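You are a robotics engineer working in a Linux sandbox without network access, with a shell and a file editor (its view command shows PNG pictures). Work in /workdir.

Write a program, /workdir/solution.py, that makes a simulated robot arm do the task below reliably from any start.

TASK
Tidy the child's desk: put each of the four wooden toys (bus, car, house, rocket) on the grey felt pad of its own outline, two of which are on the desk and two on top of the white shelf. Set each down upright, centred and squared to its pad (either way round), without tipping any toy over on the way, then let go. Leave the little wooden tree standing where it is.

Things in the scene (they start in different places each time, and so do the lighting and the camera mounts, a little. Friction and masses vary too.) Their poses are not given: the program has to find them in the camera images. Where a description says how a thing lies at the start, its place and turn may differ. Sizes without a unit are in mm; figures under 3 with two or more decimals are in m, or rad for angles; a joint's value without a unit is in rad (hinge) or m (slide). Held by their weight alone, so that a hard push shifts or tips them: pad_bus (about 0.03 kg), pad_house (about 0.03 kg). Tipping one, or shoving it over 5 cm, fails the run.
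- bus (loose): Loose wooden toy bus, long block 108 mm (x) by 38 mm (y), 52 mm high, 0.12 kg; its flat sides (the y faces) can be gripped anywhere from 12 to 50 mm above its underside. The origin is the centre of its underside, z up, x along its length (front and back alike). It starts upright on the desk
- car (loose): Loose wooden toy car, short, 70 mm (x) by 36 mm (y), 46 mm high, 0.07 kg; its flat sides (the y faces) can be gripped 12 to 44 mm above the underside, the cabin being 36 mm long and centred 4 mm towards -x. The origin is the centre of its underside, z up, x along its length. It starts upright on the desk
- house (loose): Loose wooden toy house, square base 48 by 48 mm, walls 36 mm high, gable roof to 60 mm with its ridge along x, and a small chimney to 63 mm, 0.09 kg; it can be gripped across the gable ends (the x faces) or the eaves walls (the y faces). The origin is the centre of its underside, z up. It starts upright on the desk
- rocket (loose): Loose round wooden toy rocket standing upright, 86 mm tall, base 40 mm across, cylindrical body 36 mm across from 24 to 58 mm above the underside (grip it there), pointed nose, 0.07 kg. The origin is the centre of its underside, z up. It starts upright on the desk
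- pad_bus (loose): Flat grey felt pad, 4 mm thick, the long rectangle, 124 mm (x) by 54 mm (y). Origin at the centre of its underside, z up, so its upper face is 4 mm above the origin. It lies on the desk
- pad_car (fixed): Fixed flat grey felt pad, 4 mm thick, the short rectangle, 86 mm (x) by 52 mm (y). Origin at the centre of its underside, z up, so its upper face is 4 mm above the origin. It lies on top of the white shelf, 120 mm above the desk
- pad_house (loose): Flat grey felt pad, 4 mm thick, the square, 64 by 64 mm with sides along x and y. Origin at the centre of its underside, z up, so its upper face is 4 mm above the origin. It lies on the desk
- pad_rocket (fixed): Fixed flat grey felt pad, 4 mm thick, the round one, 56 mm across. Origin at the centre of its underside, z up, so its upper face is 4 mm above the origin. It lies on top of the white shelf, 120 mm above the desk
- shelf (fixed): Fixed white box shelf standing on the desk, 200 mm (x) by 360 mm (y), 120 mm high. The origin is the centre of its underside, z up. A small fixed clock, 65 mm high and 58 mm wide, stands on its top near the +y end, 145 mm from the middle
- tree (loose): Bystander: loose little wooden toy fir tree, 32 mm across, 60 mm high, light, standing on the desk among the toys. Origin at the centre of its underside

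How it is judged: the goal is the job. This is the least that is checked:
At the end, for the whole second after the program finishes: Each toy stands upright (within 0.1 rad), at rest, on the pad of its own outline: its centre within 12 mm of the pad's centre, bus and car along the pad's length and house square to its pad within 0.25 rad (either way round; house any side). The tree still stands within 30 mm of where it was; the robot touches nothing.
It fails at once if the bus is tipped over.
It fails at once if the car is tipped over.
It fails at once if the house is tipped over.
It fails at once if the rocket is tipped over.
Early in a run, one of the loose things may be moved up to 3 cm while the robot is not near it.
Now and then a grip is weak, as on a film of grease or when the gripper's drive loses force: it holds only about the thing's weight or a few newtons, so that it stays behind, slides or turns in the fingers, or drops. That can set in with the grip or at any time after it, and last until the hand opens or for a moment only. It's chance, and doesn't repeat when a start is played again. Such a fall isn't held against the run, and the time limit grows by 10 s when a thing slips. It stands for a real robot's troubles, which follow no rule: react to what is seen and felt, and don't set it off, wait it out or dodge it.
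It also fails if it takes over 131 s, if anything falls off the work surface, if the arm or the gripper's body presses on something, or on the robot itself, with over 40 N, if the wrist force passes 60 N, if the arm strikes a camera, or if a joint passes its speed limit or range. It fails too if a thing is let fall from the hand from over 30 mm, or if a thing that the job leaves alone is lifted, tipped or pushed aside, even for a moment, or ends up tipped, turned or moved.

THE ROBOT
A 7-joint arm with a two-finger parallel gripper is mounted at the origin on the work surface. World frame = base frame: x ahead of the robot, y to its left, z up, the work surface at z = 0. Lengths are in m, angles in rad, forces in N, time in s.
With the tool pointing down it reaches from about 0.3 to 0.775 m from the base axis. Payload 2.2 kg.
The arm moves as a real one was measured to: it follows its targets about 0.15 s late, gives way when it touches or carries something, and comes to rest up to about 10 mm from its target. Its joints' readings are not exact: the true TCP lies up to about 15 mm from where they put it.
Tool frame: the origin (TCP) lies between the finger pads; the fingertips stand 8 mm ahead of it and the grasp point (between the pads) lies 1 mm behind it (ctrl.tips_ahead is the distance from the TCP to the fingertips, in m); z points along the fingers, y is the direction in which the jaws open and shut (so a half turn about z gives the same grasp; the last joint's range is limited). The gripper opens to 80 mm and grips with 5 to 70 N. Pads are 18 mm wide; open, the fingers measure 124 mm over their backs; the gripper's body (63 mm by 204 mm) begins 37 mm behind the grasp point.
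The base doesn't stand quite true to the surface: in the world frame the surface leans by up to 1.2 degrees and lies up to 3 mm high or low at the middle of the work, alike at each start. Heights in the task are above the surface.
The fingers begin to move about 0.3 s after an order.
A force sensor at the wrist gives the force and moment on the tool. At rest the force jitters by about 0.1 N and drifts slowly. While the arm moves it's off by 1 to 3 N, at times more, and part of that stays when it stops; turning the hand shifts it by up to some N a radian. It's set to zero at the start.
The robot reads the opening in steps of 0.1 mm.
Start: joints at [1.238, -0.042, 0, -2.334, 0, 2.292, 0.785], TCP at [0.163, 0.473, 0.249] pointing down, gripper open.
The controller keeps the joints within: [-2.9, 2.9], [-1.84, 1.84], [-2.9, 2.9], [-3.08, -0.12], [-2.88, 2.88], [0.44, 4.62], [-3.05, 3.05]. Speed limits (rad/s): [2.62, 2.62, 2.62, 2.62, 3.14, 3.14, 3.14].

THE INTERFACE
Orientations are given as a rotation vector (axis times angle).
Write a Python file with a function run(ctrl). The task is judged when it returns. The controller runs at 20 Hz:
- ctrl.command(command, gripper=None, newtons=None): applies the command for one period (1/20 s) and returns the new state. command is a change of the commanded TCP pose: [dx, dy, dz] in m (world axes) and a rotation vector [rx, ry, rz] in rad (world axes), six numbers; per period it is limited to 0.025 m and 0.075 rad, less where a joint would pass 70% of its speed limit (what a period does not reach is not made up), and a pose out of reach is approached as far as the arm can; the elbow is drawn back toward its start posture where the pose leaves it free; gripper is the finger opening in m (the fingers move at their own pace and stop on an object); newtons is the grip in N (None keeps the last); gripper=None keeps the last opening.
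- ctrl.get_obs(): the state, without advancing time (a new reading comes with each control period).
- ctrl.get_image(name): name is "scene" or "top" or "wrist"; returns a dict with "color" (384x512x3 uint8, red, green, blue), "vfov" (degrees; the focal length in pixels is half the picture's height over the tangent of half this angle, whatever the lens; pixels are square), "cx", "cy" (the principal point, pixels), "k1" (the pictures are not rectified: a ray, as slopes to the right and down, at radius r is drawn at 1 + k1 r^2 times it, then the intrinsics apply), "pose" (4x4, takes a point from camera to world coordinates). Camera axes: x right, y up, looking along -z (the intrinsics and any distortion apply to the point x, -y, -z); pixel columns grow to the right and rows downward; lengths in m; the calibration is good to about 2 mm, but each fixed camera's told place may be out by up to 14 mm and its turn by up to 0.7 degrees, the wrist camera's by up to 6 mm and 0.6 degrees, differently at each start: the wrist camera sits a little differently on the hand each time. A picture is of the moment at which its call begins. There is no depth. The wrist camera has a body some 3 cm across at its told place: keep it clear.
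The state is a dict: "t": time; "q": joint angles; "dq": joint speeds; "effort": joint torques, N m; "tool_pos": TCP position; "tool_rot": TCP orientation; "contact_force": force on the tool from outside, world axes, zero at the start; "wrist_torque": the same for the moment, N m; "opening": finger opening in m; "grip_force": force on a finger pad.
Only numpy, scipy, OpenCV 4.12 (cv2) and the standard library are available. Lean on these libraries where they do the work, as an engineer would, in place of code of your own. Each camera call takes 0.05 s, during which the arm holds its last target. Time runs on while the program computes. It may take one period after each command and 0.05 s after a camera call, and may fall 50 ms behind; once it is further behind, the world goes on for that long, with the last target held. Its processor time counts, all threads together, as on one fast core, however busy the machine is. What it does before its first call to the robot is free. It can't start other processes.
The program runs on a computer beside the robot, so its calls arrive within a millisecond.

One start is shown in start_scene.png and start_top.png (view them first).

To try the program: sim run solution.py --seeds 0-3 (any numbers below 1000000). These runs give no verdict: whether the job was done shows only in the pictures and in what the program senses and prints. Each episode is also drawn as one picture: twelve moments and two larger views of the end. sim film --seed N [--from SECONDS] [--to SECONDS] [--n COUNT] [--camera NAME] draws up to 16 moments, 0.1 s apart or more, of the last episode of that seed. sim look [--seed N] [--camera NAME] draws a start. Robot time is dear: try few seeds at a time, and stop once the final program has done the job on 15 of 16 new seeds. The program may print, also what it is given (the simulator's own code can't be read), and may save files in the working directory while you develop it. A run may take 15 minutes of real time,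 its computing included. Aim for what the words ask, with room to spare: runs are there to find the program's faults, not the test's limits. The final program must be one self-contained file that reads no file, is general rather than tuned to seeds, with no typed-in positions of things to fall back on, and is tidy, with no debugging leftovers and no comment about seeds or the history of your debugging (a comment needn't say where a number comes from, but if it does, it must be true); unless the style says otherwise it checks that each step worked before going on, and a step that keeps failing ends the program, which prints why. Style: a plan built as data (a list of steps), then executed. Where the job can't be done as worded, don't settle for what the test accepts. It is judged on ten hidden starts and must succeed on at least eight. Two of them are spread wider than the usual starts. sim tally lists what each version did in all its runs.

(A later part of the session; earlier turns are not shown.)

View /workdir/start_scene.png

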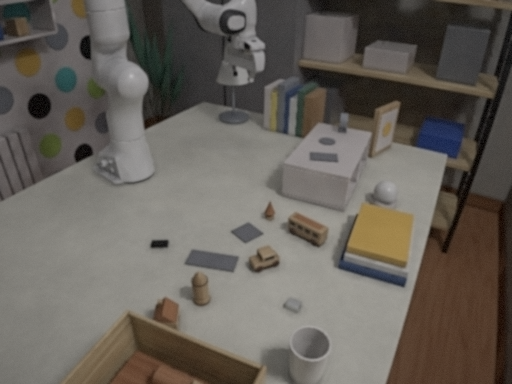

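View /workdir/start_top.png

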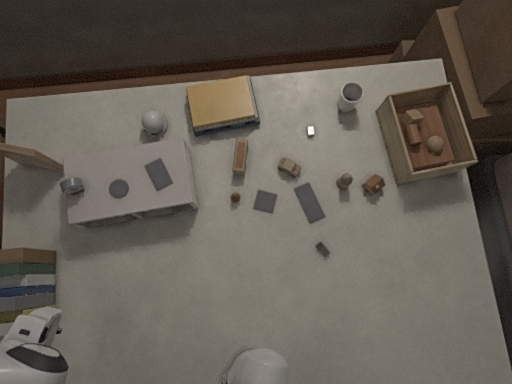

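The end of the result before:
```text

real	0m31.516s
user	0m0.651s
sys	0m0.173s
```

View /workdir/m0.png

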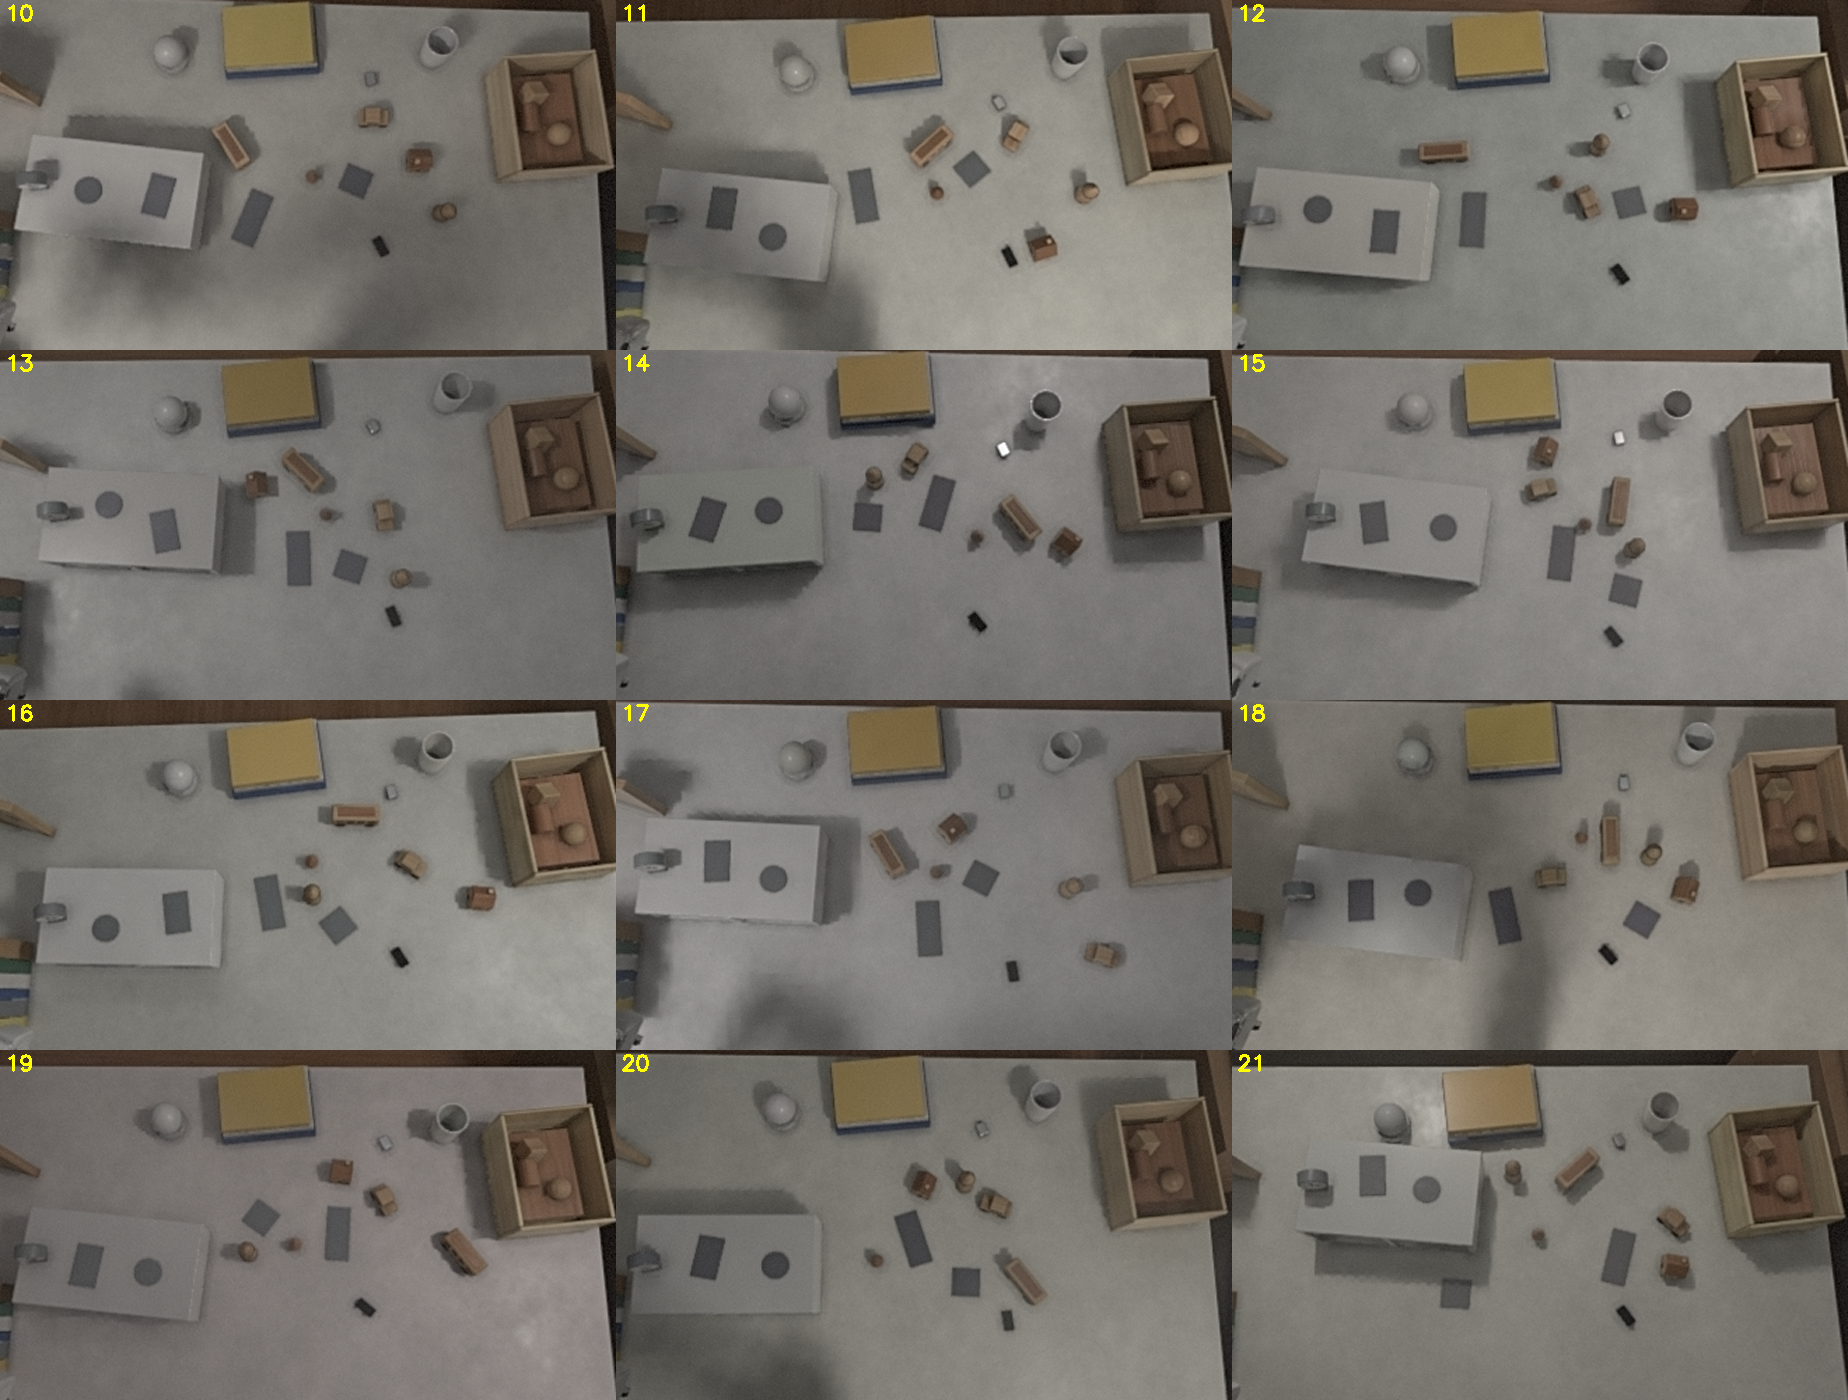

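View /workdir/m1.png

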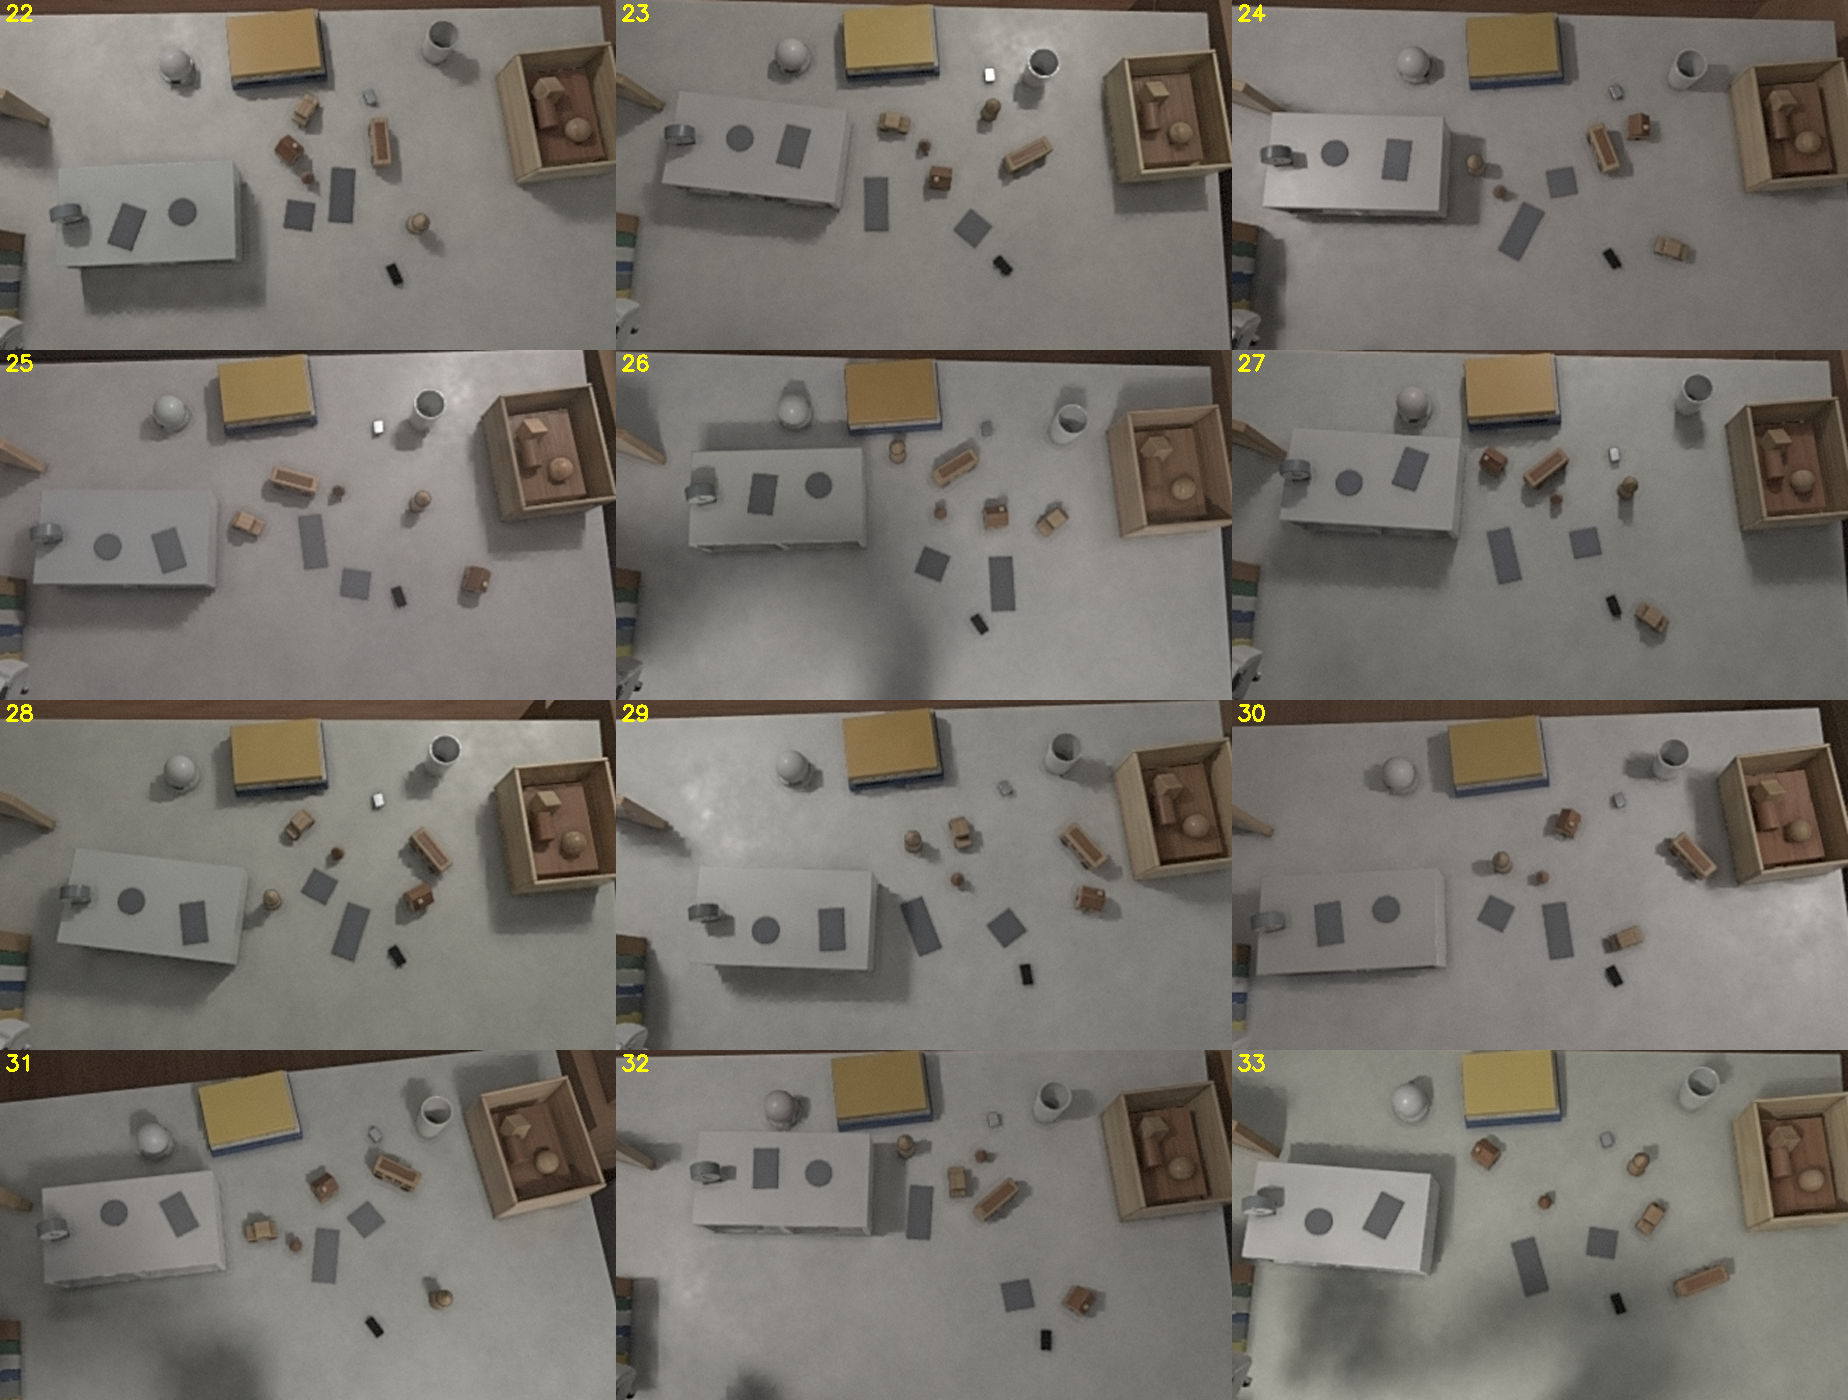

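```bash
cd /workdir; cat > probe2.py <<'E'
import numpy as np, pickle, time, cv2
from scipy.spatial.transform import Rotation as R
def run(ctrl):
    np.set_printoptions(precision=4,suppress=True)
    o=ctrl.get_obs()
    rec=[];log=[]
    def snap(n,tag=''):
        ob=ctrl.get_obs(); im=dict(ctrl.get_image(n)); im['name']=n; im['obs']=ob; im['tag']=tag; rec.append(im); return im
    top=snap('top');snap('scene');snap('wrist')
    def back(u,v,z):
        f=192/np.tan(np.radians(top['vfov']/2)); T=np.array(top['pose'])
        d=T[:3,:3]@[(u/3-top['cx'])/f,-(v/3-top['cy'])/f,-1]; return T[:3,3]+d*(z-T[2,3])/d[2]
    st=[np.array(o['tool_pos']),R.from_rotvec(o['tool_rot'])]
    def move(p,yaw,v=.35,g=None):
        q=R.from_euler('z',yaw)*R.from_euler('x',np.pi)
        dp=np.array(p)-st[0]; dr=(q*st[1].inv()).as_rotvec()
        n=int(max(np.linalg.norm(dp)/v,np.linalg.norm(dr)/1.35)*1.5*20)+4
        s=np.linspace(0,1,n+1); s=3*s*s-2*s**3
        for d in np.diff(s):
            log.append(ctrl.command(np.r_[dp*d,dr*d],g))
        st[0]=np.array(p);st[1]=q
        E=[]
        for i in range(18):
            o=log[-1]; e=np.r_[p-np.array(o['tool_pos']),(q*R.from_rotvec(o['tool_rot']).inv()).as_rotvec()]; E.append(e)
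            log.append(ctrl.command(e*(.2 if i>4 else 0)))
        print(round(o['t'],2),np.array(p),[np.round(E[i]*1000).astype(int).tolist() for i in (4,8,12,17)])
    move([.3,.35,.32],.6)
    for tag,(u,v) in dict(padb=(947,648),bus=(765,432),rocket=(907,487),house=(1083,500),car=(1133,617)).items():
        c=back(u,v,.03 if tag!='padb' else 0)
        vs=[(0,.03,0,.17),(1.2,0.0,0.05,.14),(-1.2,.05,-.06,.14)] if tag!='padb' else [(0,.03,0,.25),(0,.02,0,.13),(1.4,.02,0,.13),(-1.4,0.02,0,.13)]
        for yaw,dx,dy,z in vs:
            p=c-R.from_euler('z',yaw).apply([dx,dy,0]);p[2]=z
            move(p,yaw);snap('wrist',tag)
    move([.42,-.2,.2],0)
    for g in (.06,.04,.02,0.0,.08):
        for i in range(16): log.append(ctrl.command(np.zeros(6),g))
        print([round(l['opening']*1000,1) for l in log[-16:]])
        snap('wrist','g')
    pickle.dump((rec,log),open('data/close1.pkl','wb'))
E
sim run probe2.py --seeds 1; python3 - <<'E'
import pickle,sys,cv2,numpy as np
rec,log=pickle.load(open('data/close1.pkl','rb'))
ims=[r['color'][:,:,::-1] for r in rec if r['tag'] in('bus','rocket','house','car')]
cv2.imwrite('v.png',cv2.convertScaleAbs(np.vstack([np.hstack(ims[i:i+3]) for i in range(0,12,3)]),alpha=1.5))
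ims=[r['color'][:,:,::-1] for r in rec if r['tag'] in('padb','g')]
cv2.imwrite('t.png',cv2.convertScaleAbs(np.vstack([np.hstack(ims[i:i+3]) for i in range(0,9,3)]),alpha=1.5))
E
```

View /workdir/v.png

View /workdir/t.png

```text
seed 1: ran (57.3 s)
  peaks (forces smoothed over 0.04 s; joint_speed as a share of its limit): {'wrist_N': 1.72, 'joint_speed': 0.5}
  printed:
    2.0 [0.3  0.35 0.32] [[-3, -3, 3, -19, -5, -19], [-1, -5, 3, -17, -5, -11], [0, -3, 3, -5, -6, -2], [0, 1, 0, 3, 0, 4]]
    5.6 [ 0.4076 -0.225   0.25  ] [[6, 4, -6, 31, -16, 19], [5, 2, -6, 28, -15, 18], [2, 0, -3, 7, -6, 7], [-1, -1, 3, -7, 1, -4]]
    7.25 [ 0.4176 -0.225   0.13  ] [[-1, 0, 7, -4, -8, -7], [-4, 2, 5, -3, 0, -4], [-5, 2, 3, -5, 4, -3], [-3, 0, 0, -8, 11, -3]]
    9.95 [ 0.4342 -0.2447  0.13  ] [[5, -5, -8, -6, 26, 29], [5, -5, -7, -5, 25, 18], [2, -2, -4, -1, 10, 1], [-2, 1, 4, -1, -6, -11]]
    14.2 [ 0.4342 -0.2053  0.13  ] [[-2, 6, 8, -17, 4, -37], [-2, 6, 7, -17, 4, -27], [-3, 2, 3, -11, 7, -4], [0, -2, -3, 5, 7, 9]]
    16.9 [ 0.6405 -0.0377  0.17  ] [[6, -4, -7, -20, 42, 41], [6, -4, -6, -20, 37, 29], [4, -1, -3, -11, 14, 9], [-2, 0, 3, 1, -7, -7]]
    19.35 [ 0.7171 -0.0558  0.14  ] [[-3, 2, 2, 31, 29, 2], [-3, 2, 1, 32, 26, -10], [0, 2, 0, 23, 8, -11], [1, 1, -1, -2, -5, -2]]
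    23.15 [0.7083 0.0306 0.14  ] [[-4, 0, 5, 3, 9, -28], [-4, 0, 5, 3, 9, -17], [-3, -1, 2, -1, 11, -2], [-1, 0, -2, -2, 11, 7]]
    25.6 [ 0.5762 -0.1868  0.17  ] [[3, 2, -2, -16, -18, 46], [2, -1, -1, -15, -16, 31], [1, 0, -1, -5, -4, 9], [0, 0, 0, 2, 4, -8]]
    28.05 [ 0.6528 -0.2049  0.14  ] [[3, -2, -3, -12, 42, 3], [3, -1, -4, -12, 39, -8], [2, -1, -2, -18, 17, -9], [-1, -1, 2, -10, -4, -14]]
    31.85 [ 0.644  -0.1184  0.14  ] [[-5, 6, 6, -38, -14, -28], [-5, 5, 6, -38, -12, -16], [-4, 1, 3, -27, -1, 0], [2, -2, -3, 3, 3, 7]]
    34.3 [ 0.5576 -0.3712  0.17  ] [[7, -2, -6, -5, 52, 43], [5, -4, -5, -6, 48, 28], [3, -2, -3, -5, 20, 7], [-2, 1, 3, -4, -6, -10]]
    36.75 [ 0.6342 -0.3893  0.14  ] [[-2, 1, 2, 37, 5, 4], [-2, 1, 1, 36, 3, -8], [0, 1, 0, 26, -8, -10], [1, 1, 0, 0, -5, -3]]
    40.55 [ 0.6254 -0.3029  0.14  ] [[-3, 3, 5, 12, 4, -28], [-3, 2, 5, 12, 5, -17], [-3, 0, 2, 8, 10, -3], [-1, 0, -2, 3, 13, 7]]
    43.0 [ 0.4322 -0.4139  0.17  ] [[3, 0, -2, -22, -12, 46], [2, -2, -2, -20, -10, 31], [1, 0, -1, -6, -3, 9], [0, 0, 0, 4, 3, -8]]
    45.45 [ 0.5088 -0.432   0.14  ] [[2, -3, -3, 6, 44, 3], [2, -2, -3, 4, 41, -8], [2, -2, -2, -9, 23, -9], [-1, 0, 2, -10, -1, -14]]
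    49.25 [ 0.5    -0.3456  0.14  ] [[-2, 7, 6, -41, 2, -29], [-2, 7, 6, -40, 4, -17], [-3, 2, 3, -25, 9, 1], [1, -3, -3, 4, 2, 8]]
    51.7 [ 0.42 -0.2   0.2 ] [[2, -1, -3, -3, 18, 36], [3, -1, -3, -3, 17, 24], [2, -2, -3, -3, 17, 9], [2, -2, -2, 0, 14, -4]]
    [80.5, 80.5, 80.5, 80.5, 80.5, 80.5, 78.3, 74.4, 69.6, 64.8, 61.7, 60.6, 60.3, 60.0, 60.0, 60.0]
    [60.0, 60.0, 60.0, 60.0, 60.0, 60.0, 57.8, 53.9, 49.1, 44.3, 41.5, 40.5, 40.2, 40.1, 40.1, 40.0]
    [40.0, 40.0, 40.0, 40.0, 40.0, 40.0, 37.8, 33.8, 29.1, 24.3, 21.5, 20.5, 20.2, 20.1, 20.0, 20.0]
    [20.0, 20.0, 20.0, 20.0, 20.0, 20.0, 17.8, 13.8, 9.2, 4.3, 1.5, 0.5, 0.4, 0.4, 0.4, 0.4]
    [0.4, 0.4, 0.4, 0.4, 0.4, 0.4, 2.6, 6.6, 11.3, 16.2, 21.1, 26.2, 31.1, 36.2, 41.1, 46.1]
seed 1 drawn, picture: /workdir/pics/film_2_1.png
1 run
```

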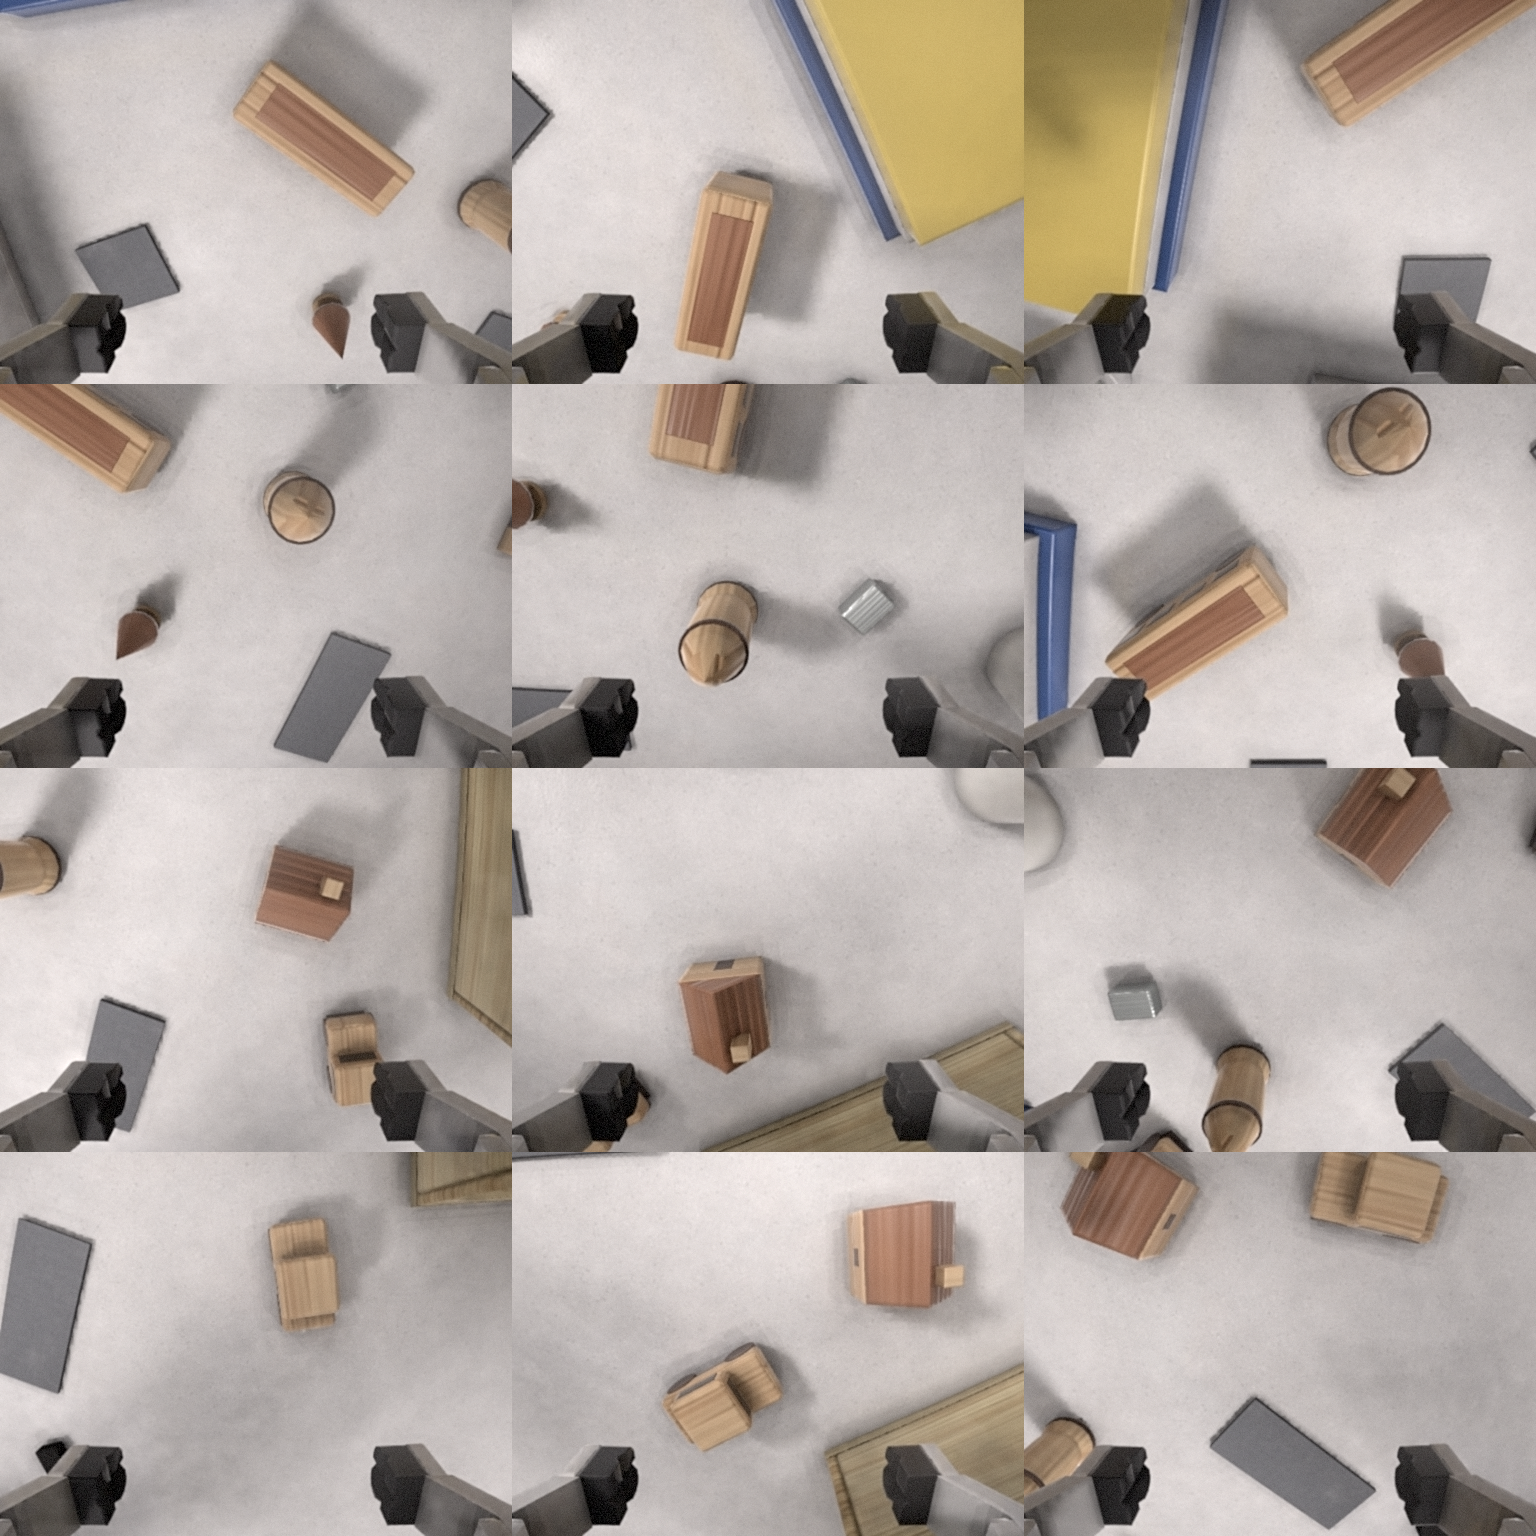

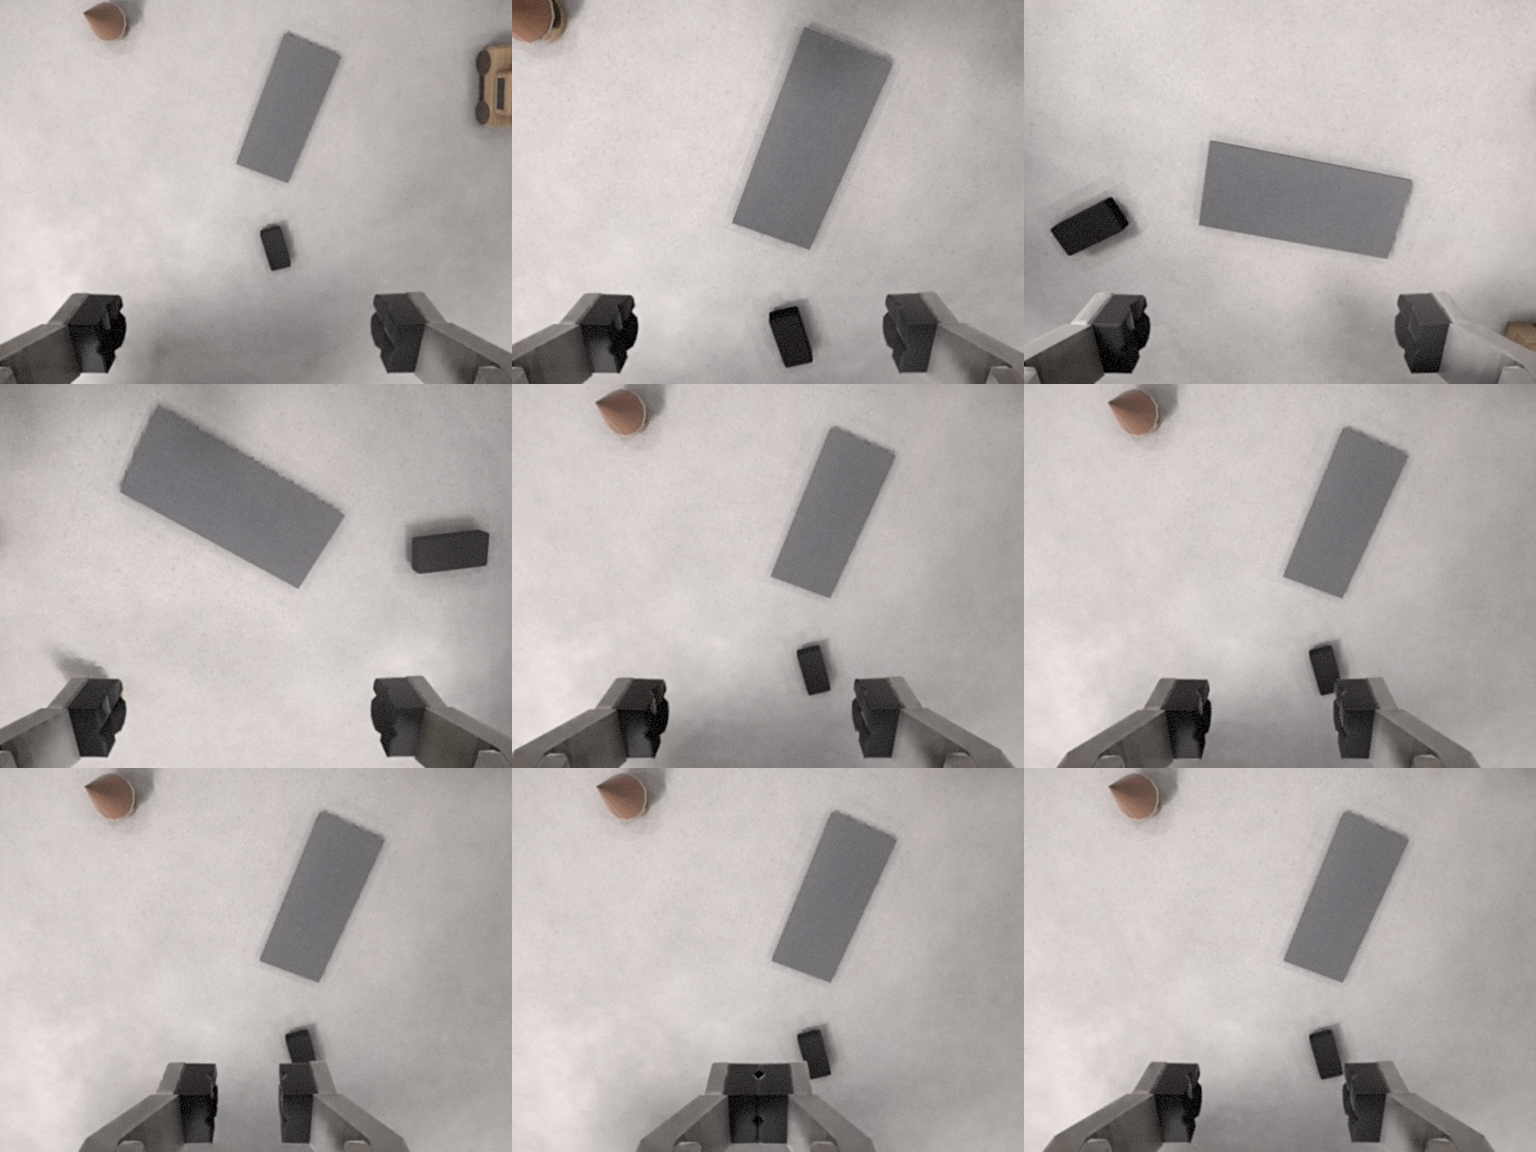

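```bash
cd /workdir; cat > probe3.py <<'E'
import numpy as np, pickle, time, cv2, glob
from scipy.spatial.transform import Rotation as R
def run(ctrl):
    o=ctrl.get_obs()
    rec=[];log=[]
    def snap(n,tag=''):
        ob=ctrl.get_obs(); im=dict(ctrl.get_image(n)); im['name']=n; im['obs']=ob; im['tag']=tag; rec.append(im); return im
    snap('top');snap('scene');w=snap('wrist')
    T=np.eye(4);T[:3,:3]=R.from_rotvec(o['tool_rot']).as_matrix();T[:3,3]=o['tool_pos']
    M=np.linalg.inv(T)@w['pose']
    print(w['vfov'],w['cx'],w['cy'],w['k1'],M[:3,3].round(4),R.from_matrix(M[:3,:3]).as_euler('xyz',degrees=True).round(2))
    st=[np.array(o['tool_pos']),R.from_rotvec(o['tool_rot'])]
    def move(p,yaw,v=.4,g=None):
        q=R.from_euler('z',yaw)*R.from_euler('y',-.2)*R.from_euler('x',np.pi)
        dp=np.array(p)-st[0]; dr=(q*st[1].inv()).as_rotvec()
        n=int(max(np.linalg.norm(dp)/v,np.linalg.norm(dr)/1.35)*1.5*20)+4
        s=np.linspace(0,1,n+1); s=3*s*s-2*s**3
        for d in np.diff(s):
            log.append(ctrl.command(np.r_[dp*d,dr*d],g))
        st[0]=np.array(p);st[1]=q
        for i in range(6): log.append(ctrl.command(np.zeros(6)))
    for p in ([.46,.25,.40],[.48,-.02,.36],[.48,-.28,.36]):
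        move(p,0);snap('wrist')
    snap('top')
    pickle.dump((rec,log),open('data/s_%02d.pkl'%len(glob.glob('data/s_*')),'wb')) if 0 else pickle.dump((rec,log),open('data/s_%.4f.pkl'%w['vfov'],'wb'))
E
for s in 12 19 21 22 25 30; do sim run probe3.py --seeds $s | head -4; mv data/s_*.pkl data/sv$s.pkl; done; python3 - <<'E'
import pickle,sys,cv2,numpy as np
rows=[]
for s in (12,19,21,22,25,30):
    rec,log=pickle.load(open(f'data/sv{s}.pkl','rb'))
    rows.append(np.hstack([r['color'][:,:,::-1] for r in rec if r['name']=='wrist']))
cv2.imwrite('v.png',cv2.convertScaleAbs(np.vstack(rows[:3]),alpha=1.3));cv2.imwrite('t.png',cv2.convertScaleAbs(np.vstack(rows[3:]),alpha=1.3))
E
```

View /workdir/v.png

View /workdir/t.png

```text
seed 12: ran (6.6 s)
  peaks (forces smoothed over 0.04 s; joint_speed as a share of its limit): {'wrist_N': 1.55, 'joint_speed': 0.26}
  printed:
    58.62397374917729 257.4145546454745 193.40086736793464 -0.07259433835334737 [ 0.0684  0.0001 -0.0842] [ 1.6148e+02 -6.0000e-02  9.0010e+01]
seed 19: ran (6.6 s)
  peaks (forces smoothed over 0.04 s; joint_speed as a share of its limit): {'wrist_N': 1.54, 'joint_speed': 0.26}
  printed:
    58.62397374917729 257.4145546454745 193.40086736793464 -0.07259433835334737 [ 0.0684  0.0001 -0.0842] [ 1.6148e+02 -6.0000e-02  9.0010e+01]
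seed 21: ran (6.6 s)
  peaks (forces smoothed over 0.04 s; joint_speed as a share of its limit): {'wrist_N': 1.54, 'joint_speed': 0.26}
  printed:
    58.62397374917729 257.4145546454745 193.40086736793464 -0.07259433835334737 [ 0.0684  0.0001 -0.0842] [ 1.6148e+02 -6.0000e-02  9.0010e+01]
seed 22: ran (6.6 s)
  peaks (forces smoothed over 0.04 s; joint_speed as a share of its limit): {'wrist_N': 1.54, 'joint_speed': 0.26}
  printed:
    58.62397374917729 257.4145546454745 193.40086736793464 -0.07259433835334737 [ 0.0684  0.0001 -0.0842] [ 1.6148e+02 -6.0000e-02  9.0010e+01]
seed 25: ran (6.6 s)
  peaks (forces smoothed over 0.04 s; joint_speed as a share of its limit): {'wrist_N': 1.54, 'joint_speed': 0.26}
  printed:
    58.62397374917729 257.4145546454745 193.40086736793464 -0.07259433835334737 [ 0.0684  0.0001 -0.0842] [ 1.6148e+02 -6.0000e-02  9.0010e+01]
seed 30: ran (6.6 s)
  peaks (forces smoothed over 0.04 s; joint_speed as a share of its limit): {'wrist_N': 1.55, 'joint_speed': 0.26}
  printed:
    58.62397374917729 257.4145546454745 193.40086736793464 -0.07259433835334737 [ 0.0684  0.0001 -0.0842] [ 1.6148e+02 -6.0000e-02  9.0010e+01]
```

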